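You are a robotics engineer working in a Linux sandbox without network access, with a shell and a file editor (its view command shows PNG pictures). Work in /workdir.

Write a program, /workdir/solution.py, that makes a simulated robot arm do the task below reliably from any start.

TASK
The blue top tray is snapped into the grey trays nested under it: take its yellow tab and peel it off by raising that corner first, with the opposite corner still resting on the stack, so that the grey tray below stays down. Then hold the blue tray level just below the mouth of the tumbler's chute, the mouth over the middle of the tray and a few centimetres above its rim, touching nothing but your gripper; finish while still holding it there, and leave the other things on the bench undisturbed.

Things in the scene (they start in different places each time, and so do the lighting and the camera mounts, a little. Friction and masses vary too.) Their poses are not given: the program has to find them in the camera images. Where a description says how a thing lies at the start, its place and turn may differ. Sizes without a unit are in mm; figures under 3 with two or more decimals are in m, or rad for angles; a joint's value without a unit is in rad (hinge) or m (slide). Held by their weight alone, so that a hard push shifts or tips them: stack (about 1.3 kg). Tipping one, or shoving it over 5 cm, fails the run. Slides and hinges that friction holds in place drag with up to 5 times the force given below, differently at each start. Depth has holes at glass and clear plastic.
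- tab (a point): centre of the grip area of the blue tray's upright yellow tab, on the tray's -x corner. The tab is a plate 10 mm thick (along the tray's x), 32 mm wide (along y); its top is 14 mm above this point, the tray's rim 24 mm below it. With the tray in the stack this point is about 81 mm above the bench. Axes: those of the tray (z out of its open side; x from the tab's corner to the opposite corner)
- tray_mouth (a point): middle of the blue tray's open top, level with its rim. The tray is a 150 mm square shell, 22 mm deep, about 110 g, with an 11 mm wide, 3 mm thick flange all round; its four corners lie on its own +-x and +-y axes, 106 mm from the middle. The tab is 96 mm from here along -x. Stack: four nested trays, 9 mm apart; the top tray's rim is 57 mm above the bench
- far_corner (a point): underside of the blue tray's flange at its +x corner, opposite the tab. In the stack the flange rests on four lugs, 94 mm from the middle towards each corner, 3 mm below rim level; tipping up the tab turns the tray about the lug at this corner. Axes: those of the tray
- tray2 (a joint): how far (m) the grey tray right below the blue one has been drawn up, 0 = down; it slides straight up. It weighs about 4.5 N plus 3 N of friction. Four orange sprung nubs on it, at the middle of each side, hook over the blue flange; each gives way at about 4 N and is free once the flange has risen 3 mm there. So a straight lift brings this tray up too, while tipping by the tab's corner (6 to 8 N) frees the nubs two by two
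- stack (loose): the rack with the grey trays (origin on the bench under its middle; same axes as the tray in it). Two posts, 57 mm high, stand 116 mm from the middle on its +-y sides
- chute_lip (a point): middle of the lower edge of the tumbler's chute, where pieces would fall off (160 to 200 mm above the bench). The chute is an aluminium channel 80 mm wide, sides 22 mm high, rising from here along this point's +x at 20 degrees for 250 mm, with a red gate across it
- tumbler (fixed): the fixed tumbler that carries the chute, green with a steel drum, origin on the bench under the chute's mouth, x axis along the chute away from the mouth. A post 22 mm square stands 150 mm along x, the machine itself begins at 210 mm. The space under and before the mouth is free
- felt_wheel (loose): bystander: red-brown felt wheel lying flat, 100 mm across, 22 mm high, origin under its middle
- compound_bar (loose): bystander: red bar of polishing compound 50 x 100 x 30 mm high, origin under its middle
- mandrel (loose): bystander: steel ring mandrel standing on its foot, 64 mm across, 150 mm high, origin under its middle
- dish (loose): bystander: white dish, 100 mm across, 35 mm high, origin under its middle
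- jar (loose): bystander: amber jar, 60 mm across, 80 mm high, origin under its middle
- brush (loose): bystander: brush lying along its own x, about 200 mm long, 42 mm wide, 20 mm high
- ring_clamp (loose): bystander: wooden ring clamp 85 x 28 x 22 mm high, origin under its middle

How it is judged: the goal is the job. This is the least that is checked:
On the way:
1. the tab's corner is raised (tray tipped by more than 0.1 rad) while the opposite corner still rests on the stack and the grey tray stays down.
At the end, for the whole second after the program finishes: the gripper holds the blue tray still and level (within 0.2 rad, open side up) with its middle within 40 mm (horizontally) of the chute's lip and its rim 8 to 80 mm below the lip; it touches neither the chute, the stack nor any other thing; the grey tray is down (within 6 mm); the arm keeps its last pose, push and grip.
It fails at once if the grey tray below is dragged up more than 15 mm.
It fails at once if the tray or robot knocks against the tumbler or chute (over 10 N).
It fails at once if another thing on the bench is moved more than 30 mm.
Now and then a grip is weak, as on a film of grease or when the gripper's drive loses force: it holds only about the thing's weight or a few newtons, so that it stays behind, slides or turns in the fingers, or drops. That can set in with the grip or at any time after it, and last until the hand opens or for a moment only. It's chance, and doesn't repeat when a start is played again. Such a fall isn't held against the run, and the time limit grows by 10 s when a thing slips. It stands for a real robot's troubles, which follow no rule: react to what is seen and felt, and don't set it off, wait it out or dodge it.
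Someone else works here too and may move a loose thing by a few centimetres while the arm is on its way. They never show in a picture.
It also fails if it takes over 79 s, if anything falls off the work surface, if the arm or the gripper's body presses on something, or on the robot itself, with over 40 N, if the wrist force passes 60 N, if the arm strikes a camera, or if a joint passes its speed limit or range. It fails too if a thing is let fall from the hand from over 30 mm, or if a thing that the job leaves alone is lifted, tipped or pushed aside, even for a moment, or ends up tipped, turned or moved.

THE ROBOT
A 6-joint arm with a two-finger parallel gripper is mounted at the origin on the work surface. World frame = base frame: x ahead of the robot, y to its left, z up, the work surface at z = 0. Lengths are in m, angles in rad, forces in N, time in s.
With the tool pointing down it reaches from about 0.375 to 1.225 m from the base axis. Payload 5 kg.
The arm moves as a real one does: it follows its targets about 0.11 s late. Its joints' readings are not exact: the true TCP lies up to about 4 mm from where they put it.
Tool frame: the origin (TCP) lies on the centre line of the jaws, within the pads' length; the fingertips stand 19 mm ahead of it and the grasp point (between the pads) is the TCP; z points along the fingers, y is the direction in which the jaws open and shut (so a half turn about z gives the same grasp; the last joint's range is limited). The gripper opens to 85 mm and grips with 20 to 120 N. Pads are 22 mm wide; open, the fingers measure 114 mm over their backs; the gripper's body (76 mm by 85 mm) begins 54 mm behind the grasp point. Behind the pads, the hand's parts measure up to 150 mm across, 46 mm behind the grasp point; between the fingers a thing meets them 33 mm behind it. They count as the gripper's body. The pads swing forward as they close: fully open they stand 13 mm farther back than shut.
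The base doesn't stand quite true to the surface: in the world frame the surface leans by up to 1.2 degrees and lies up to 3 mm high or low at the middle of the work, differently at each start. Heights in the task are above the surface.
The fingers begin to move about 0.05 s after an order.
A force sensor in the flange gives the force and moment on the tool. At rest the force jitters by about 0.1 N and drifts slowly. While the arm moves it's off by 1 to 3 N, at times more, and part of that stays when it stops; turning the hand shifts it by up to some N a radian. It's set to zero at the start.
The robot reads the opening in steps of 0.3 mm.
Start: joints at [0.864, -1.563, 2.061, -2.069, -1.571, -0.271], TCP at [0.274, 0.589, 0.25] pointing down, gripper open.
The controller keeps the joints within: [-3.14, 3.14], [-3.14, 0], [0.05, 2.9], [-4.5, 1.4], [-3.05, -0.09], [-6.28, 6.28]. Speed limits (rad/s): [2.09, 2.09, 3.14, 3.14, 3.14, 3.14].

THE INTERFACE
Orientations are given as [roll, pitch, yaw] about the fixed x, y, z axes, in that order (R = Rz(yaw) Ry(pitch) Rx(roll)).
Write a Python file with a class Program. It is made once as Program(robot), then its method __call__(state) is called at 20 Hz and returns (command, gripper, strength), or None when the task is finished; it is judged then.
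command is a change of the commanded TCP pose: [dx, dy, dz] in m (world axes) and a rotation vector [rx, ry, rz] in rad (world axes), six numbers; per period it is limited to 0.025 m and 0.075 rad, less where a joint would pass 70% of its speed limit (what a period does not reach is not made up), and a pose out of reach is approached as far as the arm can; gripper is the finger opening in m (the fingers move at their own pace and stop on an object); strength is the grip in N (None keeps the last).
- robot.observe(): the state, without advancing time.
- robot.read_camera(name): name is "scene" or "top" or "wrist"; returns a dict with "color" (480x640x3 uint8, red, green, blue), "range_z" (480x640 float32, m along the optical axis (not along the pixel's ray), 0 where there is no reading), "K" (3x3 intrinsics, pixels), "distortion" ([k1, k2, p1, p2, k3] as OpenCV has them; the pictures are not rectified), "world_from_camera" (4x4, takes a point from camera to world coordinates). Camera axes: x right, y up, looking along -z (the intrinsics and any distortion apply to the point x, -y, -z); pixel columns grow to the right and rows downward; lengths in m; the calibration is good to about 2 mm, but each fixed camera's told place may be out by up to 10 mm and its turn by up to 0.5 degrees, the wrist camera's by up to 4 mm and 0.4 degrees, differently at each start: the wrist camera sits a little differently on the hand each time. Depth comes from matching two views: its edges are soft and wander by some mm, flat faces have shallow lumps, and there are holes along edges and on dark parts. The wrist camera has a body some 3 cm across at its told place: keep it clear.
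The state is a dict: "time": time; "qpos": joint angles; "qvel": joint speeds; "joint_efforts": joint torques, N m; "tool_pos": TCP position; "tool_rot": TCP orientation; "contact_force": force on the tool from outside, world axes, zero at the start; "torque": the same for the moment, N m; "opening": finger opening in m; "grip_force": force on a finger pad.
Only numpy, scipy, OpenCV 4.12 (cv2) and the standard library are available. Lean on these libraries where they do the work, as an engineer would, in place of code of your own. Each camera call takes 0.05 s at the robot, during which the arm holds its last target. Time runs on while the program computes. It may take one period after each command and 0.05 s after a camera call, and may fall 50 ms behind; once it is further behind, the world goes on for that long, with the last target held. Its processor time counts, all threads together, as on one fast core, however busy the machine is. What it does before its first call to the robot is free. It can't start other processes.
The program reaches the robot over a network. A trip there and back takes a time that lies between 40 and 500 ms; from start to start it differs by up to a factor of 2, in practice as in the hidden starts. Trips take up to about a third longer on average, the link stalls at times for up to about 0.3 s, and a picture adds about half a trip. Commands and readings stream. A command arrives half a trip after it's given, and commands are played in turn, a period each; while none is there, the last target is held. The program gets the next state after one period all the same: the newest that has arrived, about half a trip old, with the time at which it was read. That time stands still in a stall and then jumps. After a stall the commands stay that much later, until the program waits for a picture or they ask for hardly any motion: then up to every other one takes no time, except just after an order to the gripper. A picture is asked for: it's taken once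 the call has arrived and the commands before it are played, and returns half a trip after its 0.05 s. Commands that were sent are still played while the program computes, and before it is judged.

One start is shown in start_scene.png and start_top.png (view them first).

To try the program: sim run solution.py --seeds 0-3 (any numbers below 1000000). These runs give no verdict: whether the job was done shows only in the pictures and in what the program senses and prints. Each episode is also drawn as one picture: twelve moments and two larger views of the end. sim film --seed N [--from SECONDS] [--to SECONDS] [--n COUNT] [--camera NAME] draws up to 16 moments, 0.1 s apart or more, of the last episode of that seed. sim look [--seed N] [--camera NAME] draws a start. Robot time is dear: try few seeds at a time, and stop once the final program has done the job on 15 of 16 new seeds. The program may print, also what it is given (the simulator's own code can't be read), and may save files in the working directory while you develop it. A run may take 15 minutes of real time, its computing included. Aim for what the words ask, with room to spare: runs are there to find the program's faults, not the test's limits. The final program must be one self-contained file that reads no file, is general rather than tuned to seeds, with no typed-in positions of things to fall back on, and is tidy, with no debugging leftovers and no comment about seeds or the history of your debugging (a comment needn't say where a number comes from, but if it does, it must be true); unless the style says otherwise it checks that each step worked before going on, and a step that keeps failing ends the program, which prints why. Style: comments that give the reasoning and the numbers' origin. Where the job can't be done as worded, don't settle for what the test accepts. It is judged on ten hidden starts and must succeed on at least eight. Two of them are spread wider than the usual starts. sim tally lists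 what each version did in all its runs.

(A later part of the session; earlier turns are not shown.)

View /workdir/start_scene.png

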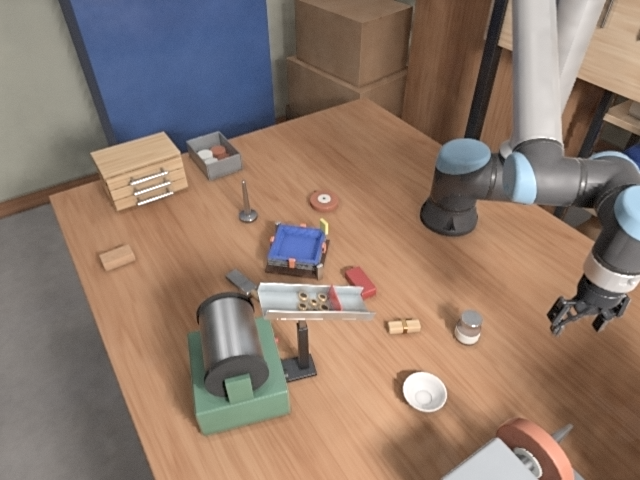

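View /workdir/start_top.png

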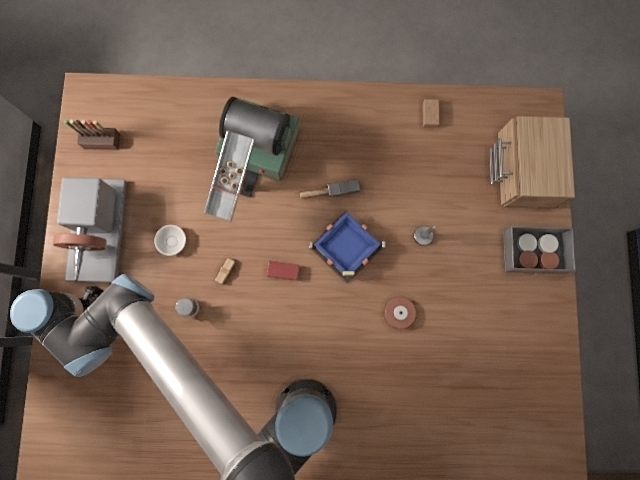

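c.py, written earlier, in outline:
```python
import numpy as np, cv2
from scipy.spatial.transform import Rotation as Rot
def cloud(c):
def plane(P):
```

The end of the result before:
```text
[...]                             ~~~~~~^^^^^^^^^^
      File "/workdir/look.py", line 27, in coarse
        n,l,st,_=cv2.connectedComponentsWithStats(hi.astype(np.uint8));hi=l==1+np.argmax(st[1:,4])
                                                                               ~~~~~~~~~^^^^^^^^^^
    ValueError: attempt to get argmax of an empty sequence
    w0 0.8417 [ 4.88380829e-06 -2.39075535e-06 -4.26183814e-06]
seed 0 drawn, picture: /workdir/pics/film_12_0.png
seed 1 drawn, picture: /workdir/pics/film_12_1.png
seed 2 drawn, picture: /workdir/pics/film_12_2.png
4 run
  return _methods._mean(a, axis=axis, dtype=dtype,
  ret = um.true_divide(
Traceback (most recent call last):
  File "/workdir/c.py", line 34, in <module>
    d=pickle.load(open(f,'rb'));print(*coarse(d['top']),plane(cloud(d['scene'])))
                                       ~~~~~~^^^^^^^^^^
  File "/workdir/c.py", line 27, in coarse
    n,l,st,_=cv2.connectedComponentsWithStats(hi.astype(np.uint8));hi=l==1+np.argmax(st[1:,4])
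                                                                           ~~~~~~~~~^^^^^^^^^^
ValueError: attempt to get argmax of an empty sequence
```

```bash
cd /workdir; cat > v2.py <<'E'
import pickle,glob,cv2,numpy as np
from c import *
fs=sorted(glob.glob('data/w_*'))
for j,f in enumerate(fs):
    D=pickle.load(open(f,'rb'));o=[];o2=[]
    for k in ('lip1','lip2','t1','t2','t3','t4'):
        c=D[k];P=cloud(c);im=cv2.applyColorMap(np.clip(np.nan_to_num(P[...,2]+.02)/(.3 if k[0]=='l' else .15)*255,0,255).astype(np.uint8),cv2.COLORMAP_TURBO);im[c['range_z']==0]=0
        o.append(np.vstack([c['color'][:,:,::-1],im]))
    cv2.imwrite('pics/w%d.png'%j,np.vstack([np.hstack(o[:3]),np.hstack(o[3:])]))
for f in sorted(glob.glob('data/g_*')):
    c=pickle.load(open(f,'rb'))['top'];P=cloud(c)
    hsv=cv2.cvtColor(c['color'],cv2.COLOR_RGB2HSV);h,s,v=[hsv[...,i].astype(int) for i in range(3)]
    g=(h>45)&(h<95)&(s>25)&(P[...,2]>.03);print(g.sum(),np.percentile(hsv[g],[10,50,90],axis=0).tolist())
E
python3 v2.py
```

View /workdir/pics/w0.png

View /workdir/pics/w1.png

```text
769 [[53.0, 30.0, 83.0], [66.0, 41.0, 107.0], [69.0, 48.0, 116.20000000000005]]
641 [[49.0, 31.0, 46.0], [63.0, 46.0, 65.0], [67.0, 56.0, 124.0]]
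717 [[50.0, 34.0, 51.60000000000001], [65.0, 46.0, 95.0], [69.0, 54.0, 105.0]]
643 [[51.0, 34.2, 53.2], [67.0, 50.0, 106.0], [69.0, 61.0, 121.0]]
750 [[54.0, 35.0, 49.0], [69.0, 51.0, 106.0], [72.0, 66.0, 119.0]]
505 [[49.0, 27.0, 72.0], [58.0, 30.0, 85.0], [63.0, 35.0, 109.0]]
833 [[51.0, 32.0, 55.2], [63.0, 42.0, 107.0], [67.0, 49.0, 118.0]]
732 [[51.0, 29.0, 83.0], [69.0, 37.0, 96.5], [72.0, 46.0, 108.0]]
```

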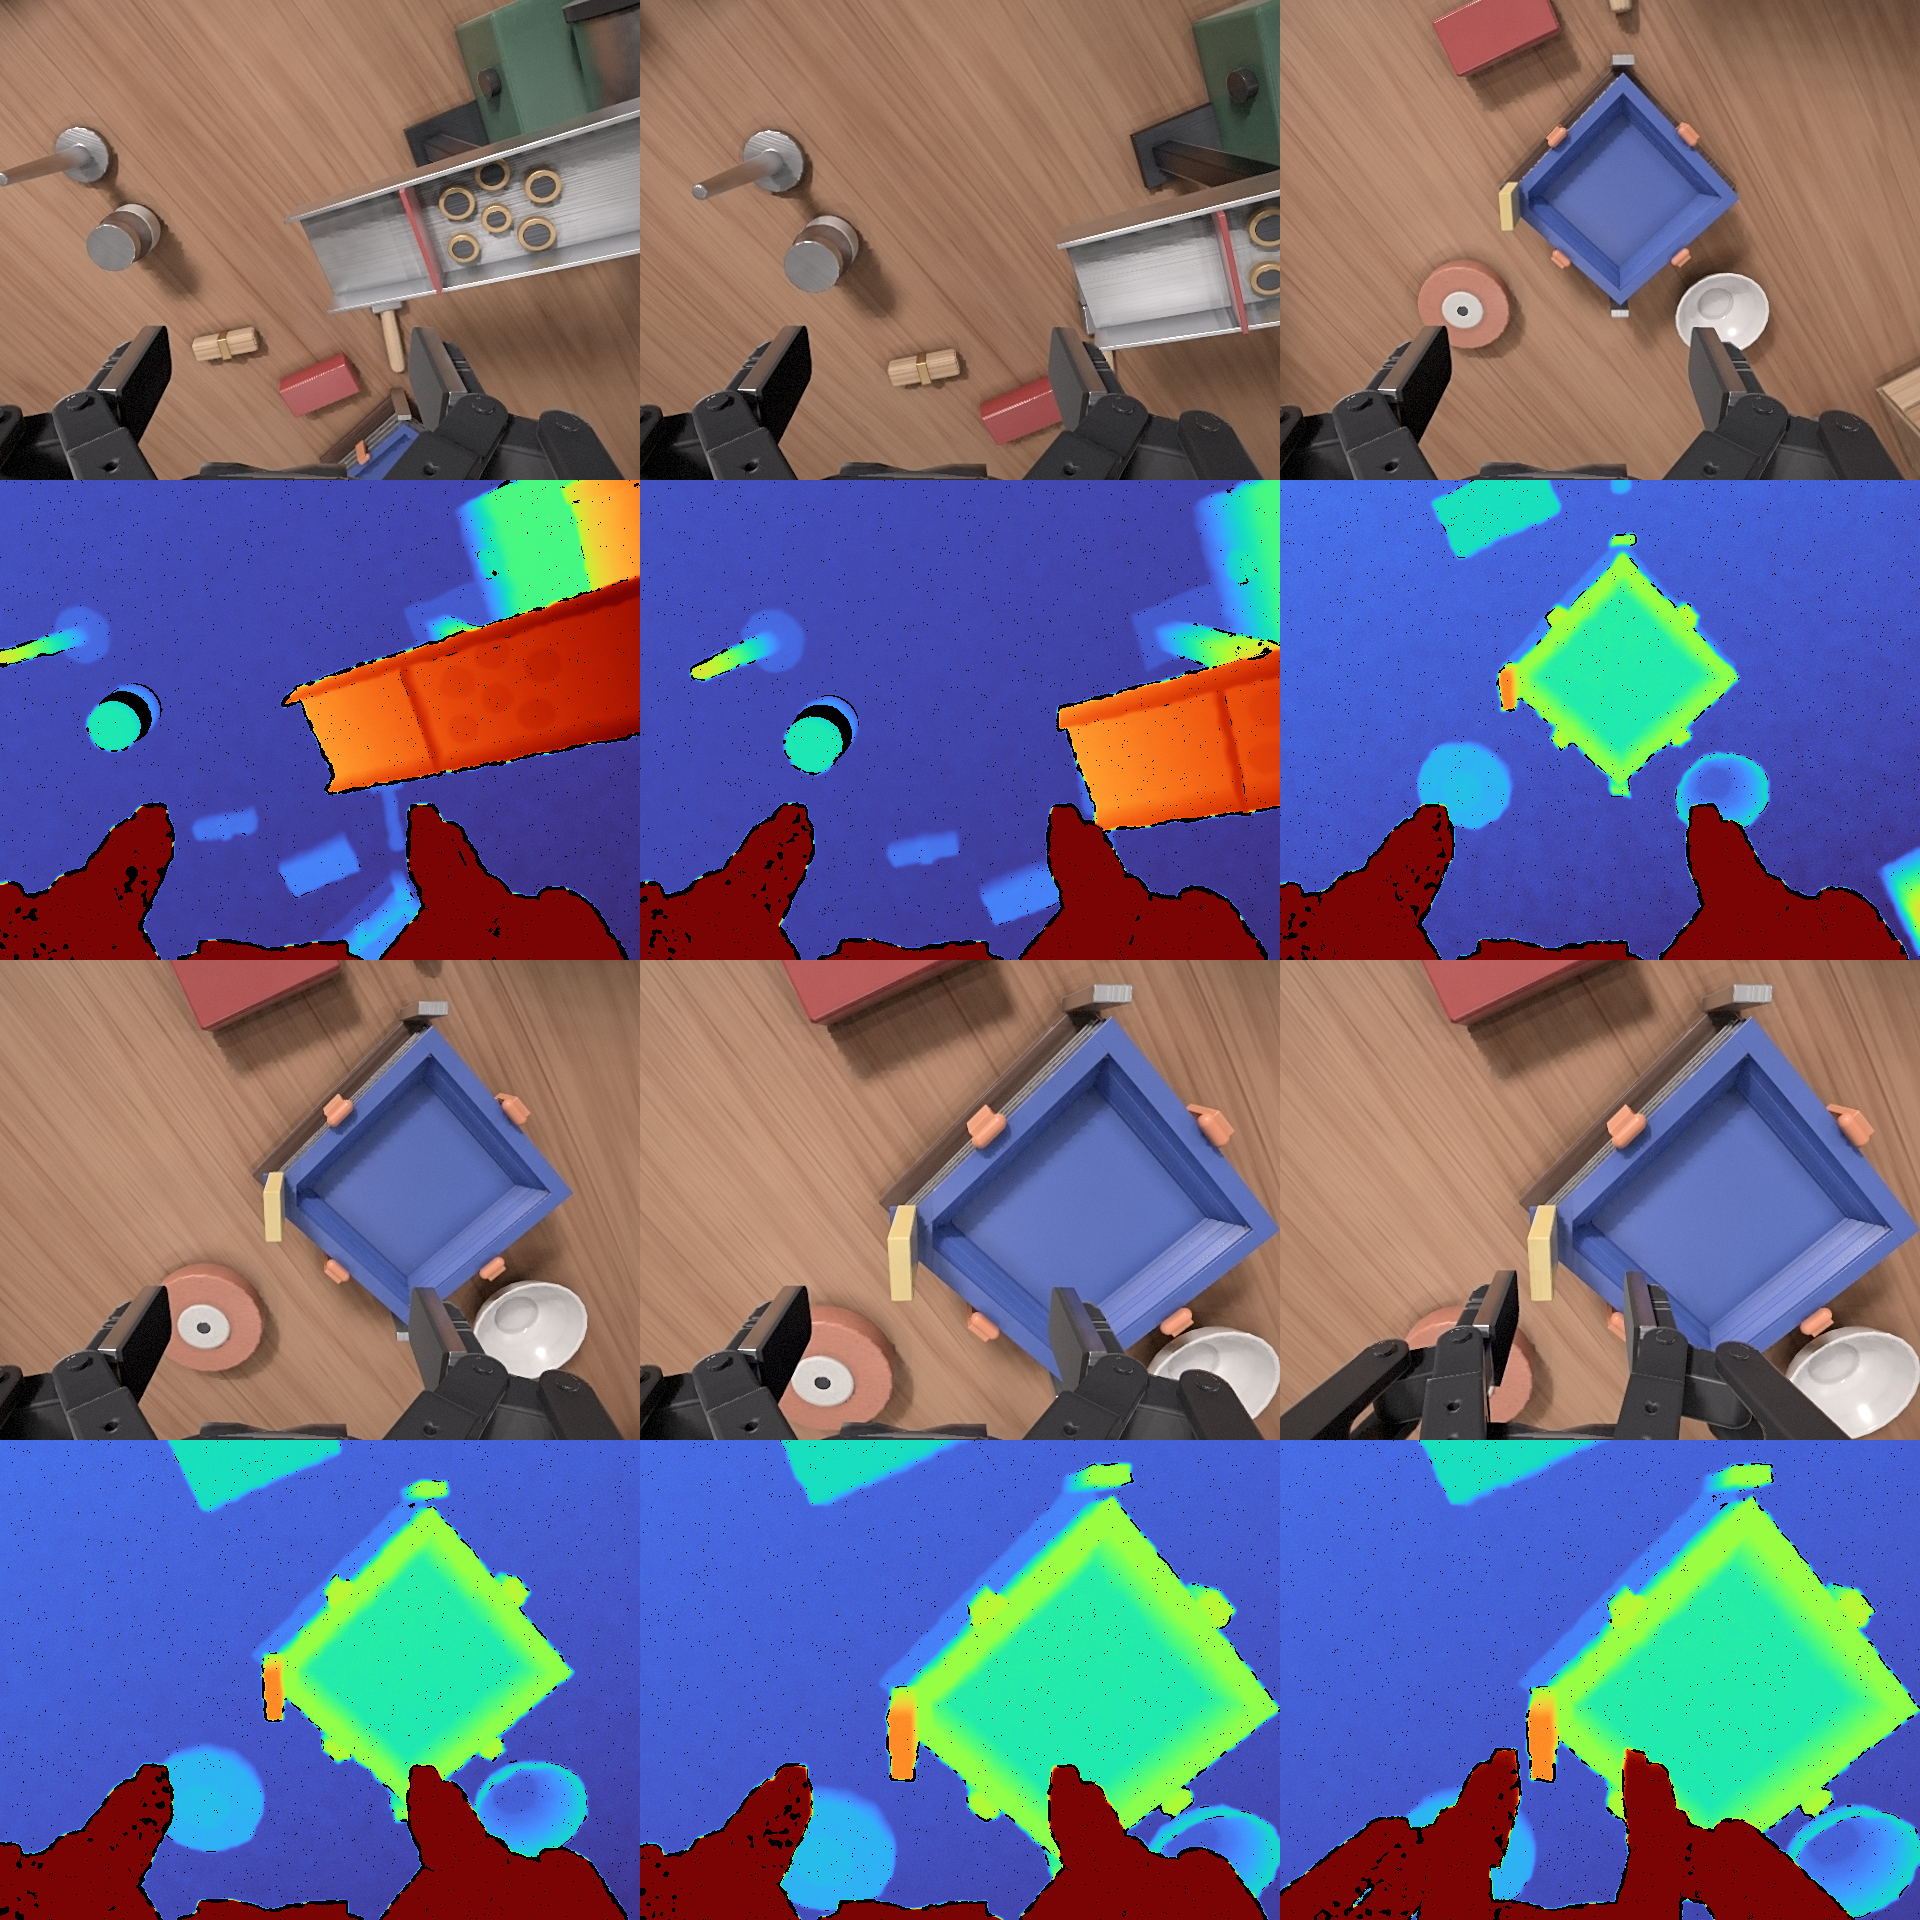

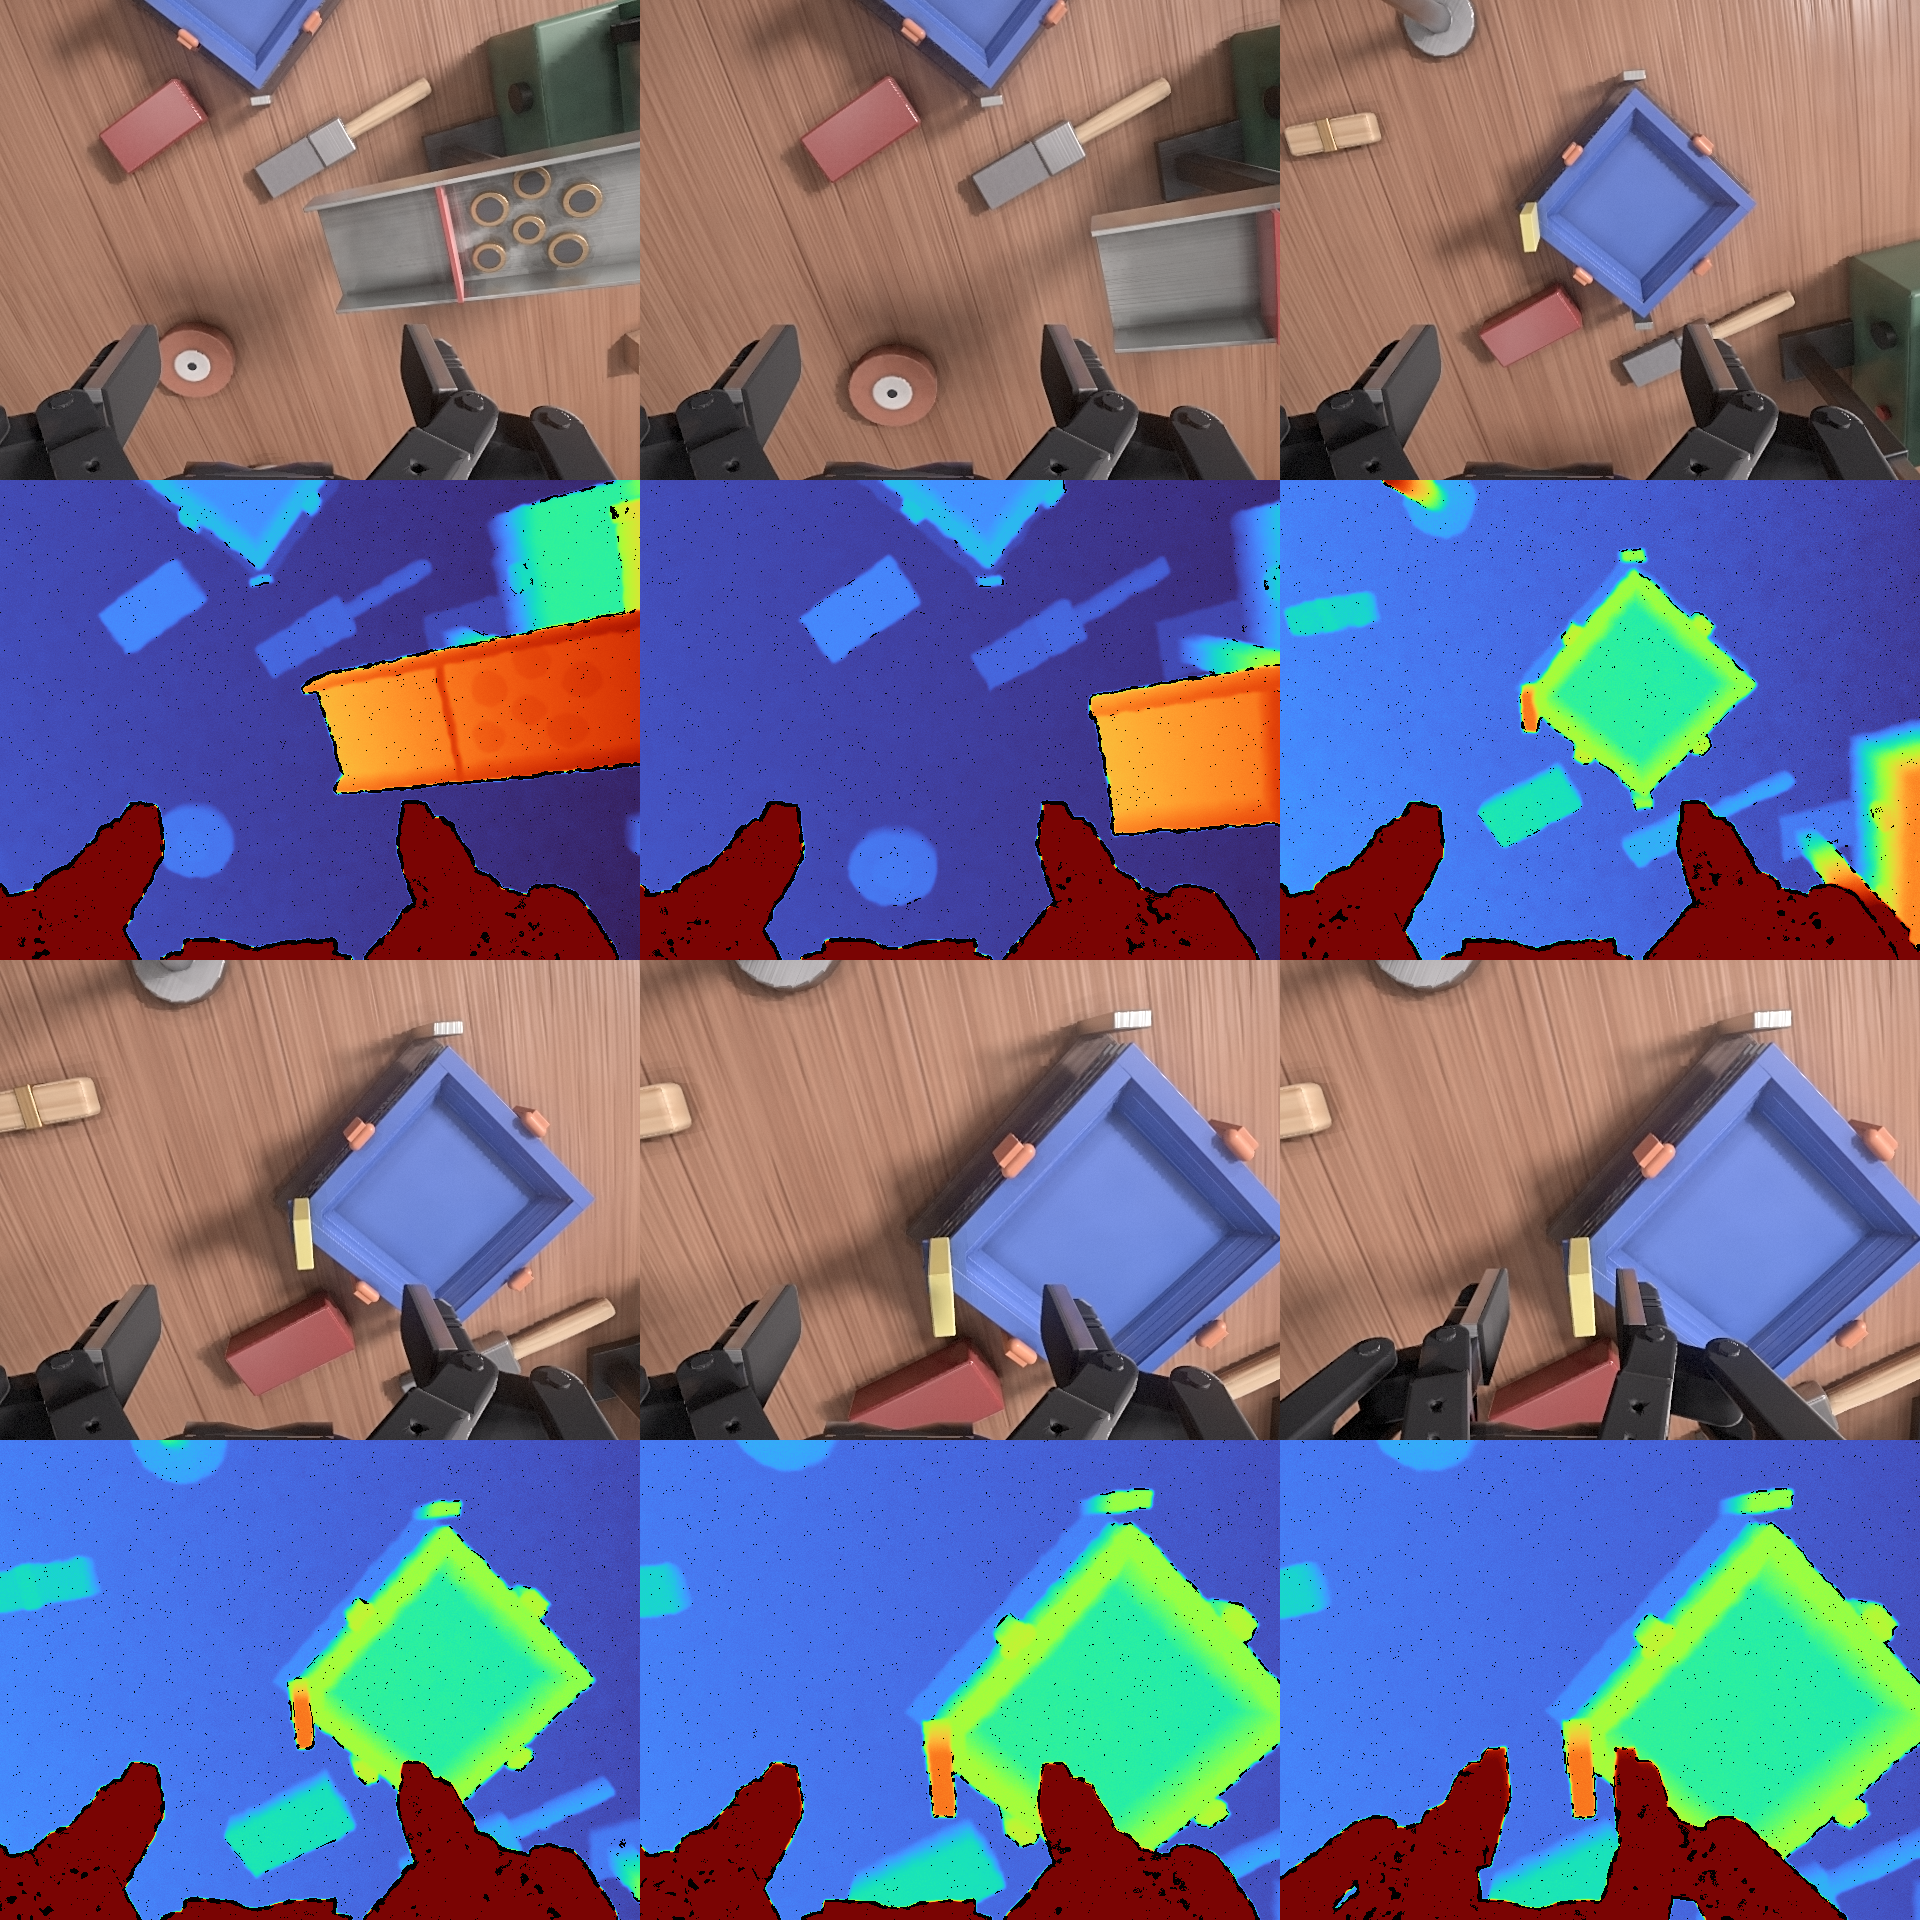

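```bash
cd /workdir; cat > v3.py <<'E'
import pickle,glob,cv2,numpy as np
from c import *
np.set_printoptions(precision=4,suppress=True,linewidth=150)
fs=sorted(glob.glob('data/w_*'));rows=[]
def plot(x,y,xr,yr,s):
    im=np.full((int((yr[1]-yr[0])*s),int((xr[1]-xr[0])*s),3),255,np.uint8)
    for g in range(-200,200,10):
        cv2.line(im,(int((g-xr[0])*s),0),(int((g-xr[0])*s),9999),(200,200,255) if g%50 else (0,0,255));cv2.line(im,(0,int((yr[1]-g)*s)),(9999,int((yr[1]-g)*s)),(200,200,255) if g%50 else (0,0,255))
    i=((yr[1]-y)*s).astype(int);j=((x-xr[0])*s).astype(int);k=(i>=0)&(i<im.shape[0])&(j>=0)&(j<im.shape[1]);im[i[k],j[k]]=0
    return cv2.resize(im,(600,450),interpolation=cv2.INTER_AREA)
for j,f in enumerate(fs):
    D=pickle.load(open(f,'rb'))
    print('top',plane(cloud(D['top'])),'scene',plane(cloud(D['scene'])))
    for k in ('lip1','lip2','t1','t2','t3','t4'): print(k,plane(cloud(D[k])))
    c=D['t2'];P=cloud(c);pl=plane(P);n=np.r_[-pl[:2],1];n/=np.linalg.norm(n)
    R=Rot.align_vectors([n],[[0,0,1]])[0].as_matrix();Q=(P-[0,0,pl[2]])@R*1000
    hsv=cv2.cvtColor(c['color'],cv2.COLOR_RGB2HSV);h,s,v=[hsv[...,i].astype(int) for i in range(3)]
    b=(h>105)&(h<130)&(s>70)&(Q[...,2]>20);y=(h>19)&(h<35)&(s>50)&(Q[...,2]>60)&(Q[...,2]<110)
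    print('blue',np.percentile(hsv[b],[1,50,99],axis=0).tolist(),'yel',np.percentile(hsv[y],[1,50,99],axis=0).tolist(),'tabtop',np.percentile(Q[y][:,2],[50,80,95]))
    q=Q[b];(cx,cy),wh,a=cv2.minAreaRect(q[q[:,2]>50,:2].astype(np.float32));print(wh)
    a=np.radians(a);uv=(q[:,:2]-[cx,cy])@np.array([[np.cos(a),-np.sin(a)],[np.sin(a),np.cos(a)]]);r=abs(uv).max(1)
    print([(x,round(np.median(q[abs(r-x)<1,2]),1)) for x in (10,30,45,50,52,54,56,58,60,62,64,66,68,70,72)])
    o=[plot(r,q[:,2],(0,80),(10,70),8)]
    c=D['t4'];P=cloud(c);Rt=Rot.from_euler('xyz',c['st']['tool_rot']).as_matrix();T=((P-c['st']['tool_pos'])@Rt*1000).reshape(-1,3);T=T[T[:,2]<25]
    print('cam',(c['world_from_camera'][:3,3]-c['st']['tool_pos'])@Rt, c['st']['opening'])
    o.append(plot(T[:,1],-T[:,2],(-80,80),(-30,90),4));o.append(plot(T[:,0],-T[:,2],(-80,80),(-30,90),4))
    rows.append(np.hstack(o))
cv2.imwrite('pics/p.png',np.vstack(rows))
E
python3 v3.py
```

View /workdir/pics/p.png

```text
top [ 0.0068  0.0156 -0.0024] scene [ 0.0044  0.0239 -0.0124]
lip1 [-0.0008  0.015  -0.0005]
lip2 [-0.0011  0.0145 -0.0006]
t1 [ 0.003   0.0189 -0.0019]
t2 [ 0.0032  0.0185 -0.0022]
t3 [ 0.0031  0.0169 -0.0024]
t4 [ 0.003   0.0129 -0.0028]
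blue [[113.0, 85.0, 89.0], [114.0, 122.0, 174.0], [118.0, 162.0, 201.0]] yel [[20.0, 73.0, 213.08], [21.0, 91.0, 229.0], [21.0, 104.0, 241.0]] tabtop [94.599  95.3933 95.9317]
(174.97996520996094, 192.02117919921875)
[(10, np.float64(38.1)), (30, np.float64(38.0)), (45, np.float64(43.1)), (50, np.float64(51.2)), (52, np.float64(54.4)), (54, np.float64(55.8)), (56, np.float64(55.3)), (58, np.float64(39.0)), (60, np.float64(38.7)), (62, np.float64(38.3)), (64, np.float64(38.4)), (66, np.float64(40.0)), (68, np.float64(42.4)), (70, np.float64(44.9)), (72, np.float64(47.5))]
cam [ 0.0815  0.0092 -0.1235] 0.039984
top [-0.0205  0.0063  0.0057] scene [-0.0143  0.0039 -0.0055]
lip1 [-0.0238  0.0033  0.0116]
lip2 [-0.0238  0.0032  0.011 ]
t1 [-0.0257  0.0005  0.0118]
t2 [-0.0258 -0.0001  0.0119]
t3 [-0.0256 -0.0007  0.0121]
t4 [-0.0255 -0.0013  0.0122]
blue [[113.0, 80.0, 108.0], [113.0, 121.0, 209.0], [120.0, 141.0, 234.0]] yel [[20.0, 57.0, 131.55], [24.0, 91.0, 236.0], [25.0, 108.0, 254.95000000000005]] tabtop [94.3219 95.4487 96.0381]
(176.48794555664062, 215.07640075683594)
[(10, np.float64(38.2)), (30, np.float64(38.4)), (45, np.float64(44.9)), (50, np.float64(39.2)), (52, np.float64(39.2)), (54, np.float64(38.7)), (56, np.float64(38.6)), (58, np.float64(38.7)), (60, np.float64(38.6)), (62, np.float64(38.4)), (64, np.float64(38.5)), (66, np.float64(39.2)), (68, np.float64(41.7)), (70, np.float64(44.8)), (72, np.float64(47.4))]
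cam [ 0.0815  0.0092 -0.1235] 0.039984
top [-0.0018  0.0142  0.0136] scene [-0.0059  0.0186  0.0092]
lip1 [-0.0127  0.0108  0.0091]
lip2 [-0.0125  0.011   0.0081]
t1 [-0.0091  0.0167  0.0079]
t2 [-0.0087  0.0169  0.0077]
t3 [-0.0083  0.0173  0.0077]
t4 [-0.0085  0.0172  0.0078]
blue [[112.0, 86.0, 81.0], [113.0, 121.0, 175.0], [116.0, 174.0, 201.0]] yel [[20.0, 53.0, 203.68], [23.0, 91.0, 224.0], [24.0, 101.0, 239.0]] tabtop [94.7454 95.6126 96.157 ]
(197.1587677001953, 181.46420288085938)
[(10, np.float64(38.3)), (30, np.float64(38.3)), (45, np.float64(42.4)), (50, np.float64(48.8)), (52, np.float64(39.6)), (54, np.float64(39.3)), (56, np.float64(39.5)), (58, np.float64(39.3)), (60, np.float64(39.4)), (62, np.float64(39.4)), (64, np.float64(39.1)), (66, np.float64(40.5)), (68, np.float64(43.5)), (70, np.float64(46.3)), (72, np.float64(49.0))]
cam [ 0.0815  0.0092 -0.1235] 0.039984
```

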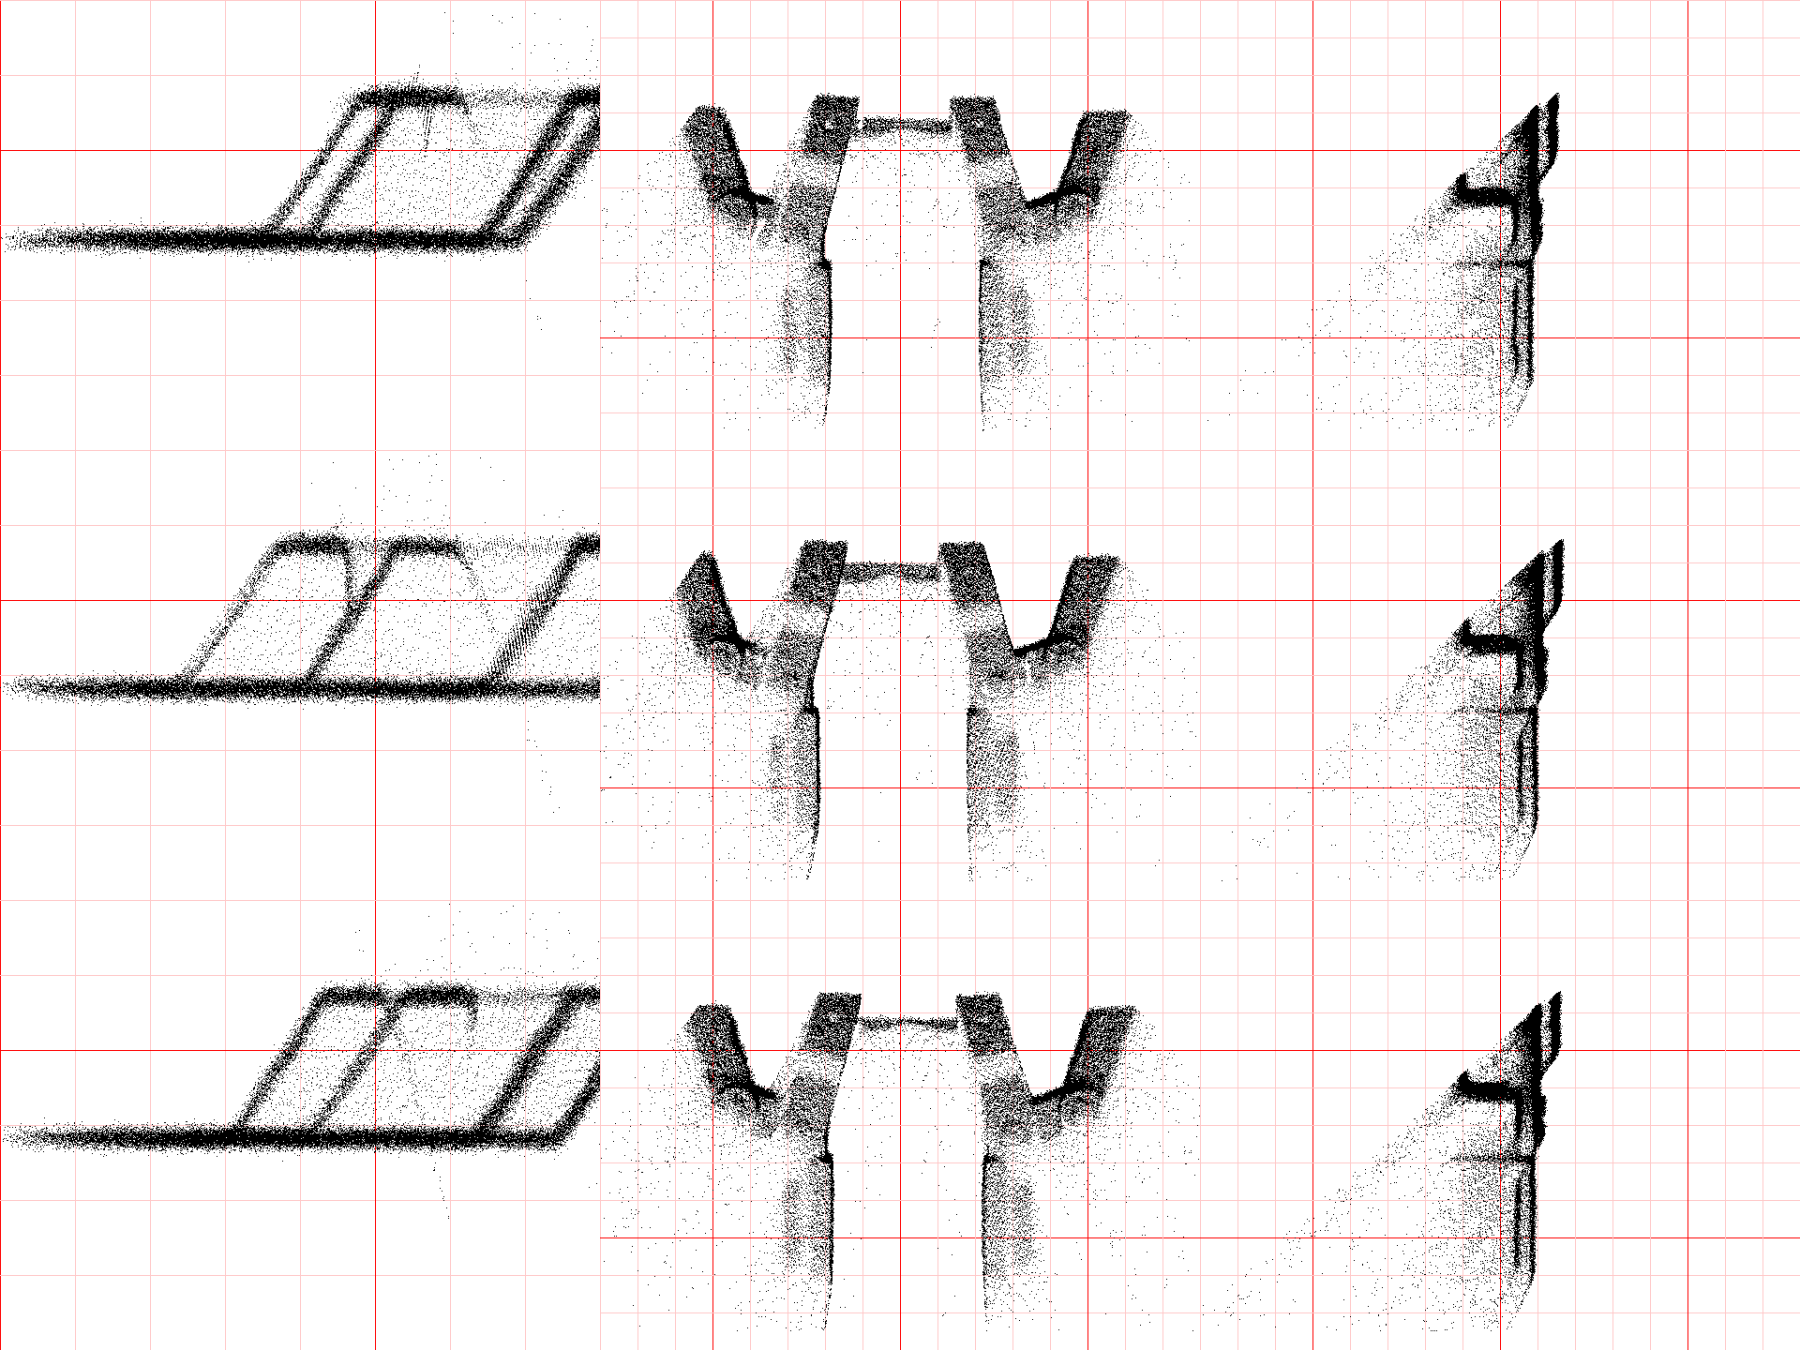

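```bash
cd /workdir; cat > part1.py <<'E'
"""Peel the blue tray off its stack and hold it under the tumbler's chute.

Plan: the top camera finds tray and chute roughly; the wrist camera measures
them closely and maps what stands in between. The hand pinches the tab from
above, swings the tray about the lug under the far corner, lifts it out and
carries it under the lip. The grip is watched throughout, by the finger opening
and by the tray's pose in the wrist picture; a tray that slips is taken anew.

Units are m, rad, N, s. Poses are 4x4 matrices. Part sizes are those of the task
description unless a comment says that they were measured.
"""
import itertools

import cv2
import numpy as np
from scipy.optimize import least_squares
from scipy.spatial import cKDTree
from scipy.spatial.transform import Rotation

PERIOD = 0.05

# Tray, in its own frame (origin in the middle of the mouth, x away from the tab).
TAB = np.array([-0.096, 0.0, 0.024])
TAB_HALF = np.array([0.005, 0.016, 0.014])
LUG = np.array([0.094, 0.0, -0.003])
TRAY_HALF = 0.075
TRAY_DEPTH = 0.022
STACK_RIM = 0.057
# Inner surface as (distance from the middle towards a side, height): floor, wall,
# flange. The floor and the foot of the wall were measured with the wrist camera.
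TRAY_PROFILE = np.array([[0.0, -0.019], [0.052, -0.019], [0.064, 0.0], [TRAY_HALF, 0.0]])

# Chute, in the lip's frame (x level, along the chute away from the mouth).
CHUTE_SLOPE = np.radians(20)
CHUTE_HALF = 0.040
CHUTE_SIDE = 0.022
LIP_HEIGHTS = (0.160, 0.200)
MANDREL_HEIGHT = 0.150


class Failed(Exception):
    """A step cannot be done; the message says why."""


class Slipped(Exception):
    """The tray is no longer held as it was gripped."""


# ---------------------------------------------------------------- geometry

def pose(position=(0, 0, 0), rotvec=(0, 0, 0)):
    T = np.eye(4)
    T[:3, :3] = Rotation.from_rotvec(rotvec).as_matrix()
    T[:3, 3] = position
    return T


def upright(position, normal, ahead):
    """The pose with z along `normal` and x as near to `ahead` as that allows."""
    T = pose(position)
    T[:3, :3] = Rotation.align_vectors([normal, ahead], [[0, 0, 1], [1, 0, 0]],
                                       weights=[np.inf, 1])[0].as_matrix()
    return T


def apply(T, points):
    return points @ T[:3, :3].T + T[:3, 3]


def local(T, points):
    return (points - T[:3, 3]) @ T[:3, :3]


def difference(a, b):
    """Shift and rotation vector, in world axes, that take pose a to pose b."""
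    return b[:3, 3] - a[:3, 3], Rotation.from_matrix(b[:3, :3] @ a[:3, :3].T).as_rotvec()


def gap(a, b):
    """Distance and angle between two poses."""
    return tuple(np.linalg.norm(part) for part in difference(a, b))


def blend(a, b, share):
    shift, turn = difference(a, b)
    T = pose(a[:3, 3] + share * shift, share * turn)
    T[:3, :3] = T[:3, :3] @ a[:3, :3]
    return T


def shifted(T, shift):
    return pose(shift) @ T


def tilt(T, normal):
    return np.arccos(np.clip(T[:3, 2] @ normal, -1, 1))


def grid(*axes):
    return np.array(list(itertools.product(*axes)), float)


def thin(points, count):
    return points[::max(1, len(points) // count)]


def polyline_distance(points, corners):
    """Distance of 2-D points from a polyline."""
    start, edge = corners[:-1], np.diff(corners, axis=0)
    offset = points[:, None] - start
    along = np.clip((offset * edge).sum(2) / (edge * edge).sum(1), 0, 1)
    return np.linalg.norm(offset - along[..., None] * edge, axis=2).min(1)


def fit_plane(points, tolerance):
    """Centre and upward normal of the plane that most points lie on (RANSAC)."""
    points = thin(points, 2000)
    a, b, c = points[np.random.default_rng(0).integers(len(points), size=(3, 100))]
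    normals = np.cross(b - a, c - a)
    lengths = np.linalg.norm(normals, axis=1)
    close = abs(points @ normals.T - (a * normals).sum(1)) < tolerance * lengths
    inliers = close[:, close.sum(0).argmax()]
    for _ in range(2):
        centre = points[inliers].mean(0)
        normal = np.linalg.svd(points[inliers] - centre, full_matrices=False)[2][2]
        inliers = abs((points - centre) @ normal) < tolerance
    return centre, normal * np.sign(normal[2])


# -------------------------------------------------------------- perception

class View:
    """One picture as world points (NaN without depth) and colour classes."""

    rays = {}

    def __init__(self, name, shot, correction=(0, 0, 0)):
        depth = shot["range_z"]
        if name not in self.rays:
            pixels = np.indices(depth.shape, np.float32)[::-1].reshape(2, -1).T
            xy = cv2.undistortPoints(pixels[:, None].copy(), np.asarray(shot["K"]),
                                     np.asarray(shot["distortion"])).reshape(*depth.shape, 2)
            self.rays[name] = np.dstack([xy[..., 0], -xy[..., 1], -np.ones_like(depth)])
        self.camera = np.asarray(shot["world_from_camera"])
        valid = depth > 0
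        self.points = apply(self.camera, self.rays[name] * np.where(valid, depth, np.nan)[..., None]
                            + correction)
        # Soft depth edges leave points hanging between a thing and its background:
        # a pixel is solid if the depths around it agree to within 3 %.
        box = np.ones((3, 3), np.uint8)
        spread = cv2.dilate(depth, box) - cv2.erode(np.where(valid, depth, np.float32(9)), box)
        self.solid = valid & (spread < 0.03 * depth)
        # Measured OpenCV hues: tray 112-120, tab 20-25. The limits leave room for
        # other lighting; the shapes are checked afterwards.
        hsv = cv2.cvtColor(shot["color"], cv2.COLOR_RGB2HSV)
        self.blue = valid & (cv2.inRange(hsv, (104, 60, 30), (130, 255, 255)) > 0)
        self.yellow = valid & (cv2.inRange(hsv, (16, 35, 60), (42, 255, 255)) > 0)

    def bench(self):
        """Pose of the bench as this picture shows it, z along its normal."""
        points = self.points[::4, ::4].reshape(-1, 3)
        centre, normal = fit_plane(points[abs(points[:, 2]) < 0.05], 0.005)
        return upright(centre, normal, [1, 0, 0])

    def heights(self, bench):
        return (self.points - bench[:3, 3]) @ bench[:3, 2]


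def regions(mask, least):
    """Connected parts of a mask with at least `least` pixels, largest first."""
    _, labels, stats, _ = cv2.connectedComponentsWithStats(mask.astype(np.uint8))
    areas = stats[1:, cv2.CC_STAT_AREA]
    return [labels == i + 1 for i in np.argsort(-areas) if areas[i] >= least]


def spot_tray(view):
    """Rough middle of the tray in a fixed camera's picture, or None."""
    heights = view.heights(view.bench())
    # The robot's joint caps and the furniture behind the bench are blue as well.
    reach = np.linalg.norm(view.points[..., :2], axis=2)
    found = regions(view.blue & (heights > -0.02) & (heights < 0.15)
                    & (reach > 0.25) & (reach < 1.1), 150)
    return np.median(view.points[found[0]], axis=0) if found else None


def tray_distance(points):
    """Distance of points, given in the tray's frame, from its inner surface."""
    to_side = (abs(points[:, 0]) + abs(points[:, 1])) / np.sqrt(2)
    return polyline_distance(np.c_[to_side, points[:, 2]], TRAY_PROFILE)


def fit_shell(points, guess):
    """Tray pose that best explains blue points, and the share within 2 mm of it."""
    def placed(x):
        return guess @ pose(x[:3], x[3:])
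    fit = least_squares(lambda x: tray_distance(local(placed(x), points)), np.zeros(6),
                        loss="soft_l1", f_scale=0.001, x_scale=[1, 1, 1, 10, 10, 10], max_nfev=30)
    return placed(fit.x), np.mean(fit.fun < 0.002)


def find_tray(view, expected=None):
    """Tray pose in a wrist picture, or None. `expected` is tried before a search."""
    found = regions(view.blue, 1500)
    if not found:
        return None
    points = thin(view.points[found[0] & view.solid], 1000)
    tray, score = fit_shell(points, expected) if expected is not None else (None, 0)
    if score < 0.85:
        # The floor is the largest flat part. The shell repeats every quarter turn,
        # so three turns 30 degrees apart include one that is close enough.
        centre, normal = fit_plane(points, 0.002)
        start = upright(centre - TRAY_PROFILE[0, 1] * normal, normal, [1, 0, 0])
        tray, score = max((fit_shell(points, start @ pose(rotvec=[0, 0, turn]))
                           for turn in np.radians([0, 30, 60])), key=lambda fit: fit[1])
    if score < 0.75:
        return None
    # The corner with the yellow plate over it is -x.
    yellow = view.points[view.yellow & view.solid]
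    turns = [tray @ pose(rotvec=[0, 0, i * np.pi / 2]) for i in range(4)]
    counts = [np.all(abs(local(T, yellow) - TAB) < TAB_HALF + 0.004, axis=1).sum() for T in turns]
    if max(counts) >= 30:
        return turns[np.argmax(counts)]
    # The fingers may hide a tab that they hold.
    return None if expected is None else min(turns, key=lambda T: gap(T, expected)[1])


def fit_chute(points, mouth, bench):
    """Lip pose from raised points near `mouth`, or None if they are not the chute."""
    points = thin(points[np.linalg.norm(points[:, :2] - mouth[:2], axis=1) < 0.17], 1500)
    if len(points) < 100:
        return None
    # The channel's floor is its largest flat part, and leans towards the mouth.
    centre, normal = fit_plane(points, 0.005)
    guess = upright(centre, bench[:3, 2], bench[:3, 2] - normal)
    section = np.array([[-CHUTE_HALF, CHUTE_SIDE], [-CHUTE_HALF, 0], [CHUTE_HALF, 0],
                        [CHUTE_HALF, CHUTE_SIDE]])
    slope = pose(rotvec=[0, -CHUTE_SLOPE, 0])

    def placed(x):
        return guess @ pose([0, x[0], x[1]], [0, 0, x[2]]) @ slope
    fit = least_squares(lambda x: polyline_distance(local(placed(x), points)[:, 1:], section),
                        np.zeros(3), loss="soft_l1", f_scale=0.002, x_scale=[1, 1, 10])
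    channel, inliers = placed(fit.x), fit.fun < 0.008
    end = np.percentile(local(channel, points[inliers])[:, 0], 0.5)
    lip = channel @ pose([end, 0, 0]) @ np.linalg.inv(slope)
    height = local(bench, lip[:3, 3])[2]
    plausible = LIP_HEIGHTS[0] - 0.02 < height < LIP_HEIGHTS[1] + 0.02
    return lip if plausible and inliers.mean() > 0.6 else None


def find_lip(view, near=None):
    """Lip pose in a picture from above, or None; `near` is a rough lip pose."""
    bench = view.bench()
    heights = view.heights(bench)
    # The channel spans 160 to 307 mm in height; the arm reaches far above that.
    parts = [part for part in regions(heights > LIP_HEIGHTS[0] - 0.02, 300)
             if np.percentile(heights[part], 95) < 0.33]
    # The tumbler is the tallest thing on the bench.
    for part in sorted(parts, key=lambda part: -np.sum(heights[part] > 0.22)):
        points = view.points[part & view.solid]
        if len(points) < 100:
            continue
        if near is None:
            # The mouth sticks out farthest from the bulk of drum and channel.
            away = np.linalg.norm(points[:, :2] - np.median(points[:, :2], axis=0), axis=1)
            mouth = np.median(points[away > np.percentile(away, 97)], axis=0)
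        else:
            mouth = near[:3, 3]
        lip = fit_chute(points, mouth, bench)
        if lip is not None:
            return lip
    return None


def jaw_offset(view, tool):
    """How far along tool y the picture puts the middle between the pads."""
    points = local(tool, view.points[view.solid])
    pads = points[(abs(points[:, 0]) < 0.016) & (abs(points[:, 1]) < 0.06)
                  & (points[:, 2] > -0.016) & (points[:, 2] < 0.004), 1]
    if min(np.sum(pads < 0), np.sum(pads > 0)) < 50:
        return 0.0
    # The innermost points on either side lie on the gripping faces.
    return (np.percentile(pads[pads < 0], 90) + np.percentile(pads[pads > 0], 10)) / 2
E
cat > t1.py <<'E'
from part1 import *
import pickle,glob,time
np.set_printoptions(precision=4,suppress=True,linewidth=150)
def s(T): return None if T is None else (T[:3,3]*1000).round(1).tolist()+Rotation.from_matrix(T[:3,:3]).as_euler('xyz',degrees=True).round(2).tolist()
for f in sorted(glob.glob('data/g_*')):
    d=pickle.load(open(f,'rb'));t=time.time();v=View('top',d['top']);print(spot_tray(v),spot_tray(View('scene',d['scene'])),s(find_lip(v)),time.time()-t)
for f in sorted(glob.glob('data/w_*')):
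    d=pickle.load(open(f,'rb'));v=View('top',d['top']);L=find_lip(v);print('top',spot_tray(v),s(L))
    for k in ('lip1','lip2'): print(k,s(find_lip(View('wrist',d[k]),L)))
    for k in ('t1','t2','t3','t4'):
        t=time.time();v=View('wrist',d[k]);T=find_tray(v);t=time.time()-t;st=d[k]['st'];tool=pose(st['tool_pos'],Rotation.from_euler('xyz',st['tool_rot']).as_rotvec())
        y=local(T,v.points[v.yellow&v.solid]);y=y[(abs(y[:,2]-.038)<.003)&(abs(y[:,0]+.096)<.02)]
        print(k,s(T),fit_shell(thin(v.points[regions(v.blue,1500)[0]&v.solid],1000),T)[1].round(2),round(t,2),jaw_offset(v,tool).round(4),np.percentile(y[:,:2],[3,97],axis=0).mean(0))
E
OMP_NUM_THREADS=1 python3 t1.py
```

```text
[0.5522 0.18   0.0417] [0.5452 0.1793 0.0349] [583.8, -257.9, 194.3, 0.15, -1.0, -7.32] 0.34890174865722656
[0.5921 0.1653 0.0353] [0.5981 0.1407 0.0278] [613.1, -77.6, 179.3, 0.44, 0.99, 3.15] 0.15382122993469238
[ 0.5475 -0.2492  0.0384] [ 0.5301 -0.2461  0.0275] [692.3, 145.2, 201.9, 0.87, -0.16, -8.72] 0.11469030380249023
[ 0.5434 -0.2472  0.0515] [ 0.5234 -0.2549  0.0452] [593.1, 230.2, 199.9, 0.75, -0.14, 26.11] 0.10960173606872559
[0.5526 0.0897 0.0383] [0.5504 0.0774 0.0427] [636.0, -187.4, 164.5, 0.96, 0.44, -15.64] 0.12003684043884277
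[ 0.5563 -0.1518  0.0526] [ 0.5649 -0.1525  0.0463] [616.2, 228.5, 175.0, -0.36, 0.7, -8.92] 0.10966181755065918
[ 0.6122 -0.1554  0.0381] [ 0.6162 -0.1636  0.0483] [614.5, 233.1, 166.4, -0.52, 0.71, -19.48] 0.10231614112854004
[0.6082 0.2522 0.0537] [0.5977 0.2569 0.0493] [663.8, -203.3, 191.1, 1.13, -0.73, -13.77] 0.11301350593566895
top [ 0.5475 -0.2492  0.0384] [692.3, 145.2, 201.9, 0.87, -0.16, -8.72]
lip1 [672.9, 146.4, 197.1, 0.82, 0.27, -14.37]
lip2 None
t1 [532.3, -244.7, 52.0, 0.94, 0.48, -32.65] 0.97 0.11 0.0013 [-0.0959  0.0018]
t2 [532.3, -245.3, 51.8, 1.03, 0.44, -32.73] 0.97 0.12 0.0014 [-0.0958  0.0017]
t3 [532.2, -245.7, 51.8, 0.94, 0.41, -32.72] 0.99 0.11 0.0014 [-0.0958  0.0022]
t4 [532.6, -245.7, 51.8, 0.98, 0.42, -32.83] 0.99 0.11 0.002 [-0.0961  0.0016]
top [0.5921 0.1653 0.0353] [613.1, -77.6, 179.3, 0.44, 0.99, 3.15]
lip1 [608.0, -76.3, 183.1, 0.2, 1.37, 0.45]
lip2 [607.7, -76.6, 181.7, 0.17, 1.37, -0.21]
t1 [592.9, 149.8, 53.6, -0.2, 1.46, -9.31] 0.96 0.12 -0.0019 [-0.0955  0.0009]
t2 [594.3, 149.4, 53.4, -0.17, 1.45, -8.88] 0.97 0.11 -0.002 [-0.0965  0.0022]
t3 [595.2, 149.4, 53.6, -0.11, 1.47, -8.79] 0.97 0.17 -0.002 [-0.0968  0.0023]
t4 [595.3, 149.3, 53.6, -0.12, 1.47, -9.26] 0.98 0.11 -0.0012 [-0.097   0.0015]
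top [ 0.5434 -0.2472  0.0515] [593.1, 230.2, 199.9, 0.75, -0.14, 26.11]
lip1 [588.4, 225.1, 191.1, 0.9, 0.29, 31.89]
lip2 [587.3, 223.5, 189.0, 0.92, 0.28, 31.89]
t1 [538.0, -244.0, 55.9, 0.86, 0.6, -10.11] 0.97 0.1 0.0021 [-0.0964  0.0015]
t2 [538.9, -244.4, 55.9, 0.96, 0.61, -9.71] 0.98 0.11 0.002 [-0.0967  0.0014]
t3 [539.7, -244.6, 56.1, 0.91, 0.73, -9.53] 0.98 0.12 0.0021 [-0.0971  0.0018]
t4 [539.6, -244.8, 56.1, 0.95, 0.68, -9.89] 0.99 0.12 0.0026 [-0.097   0.0012]
```

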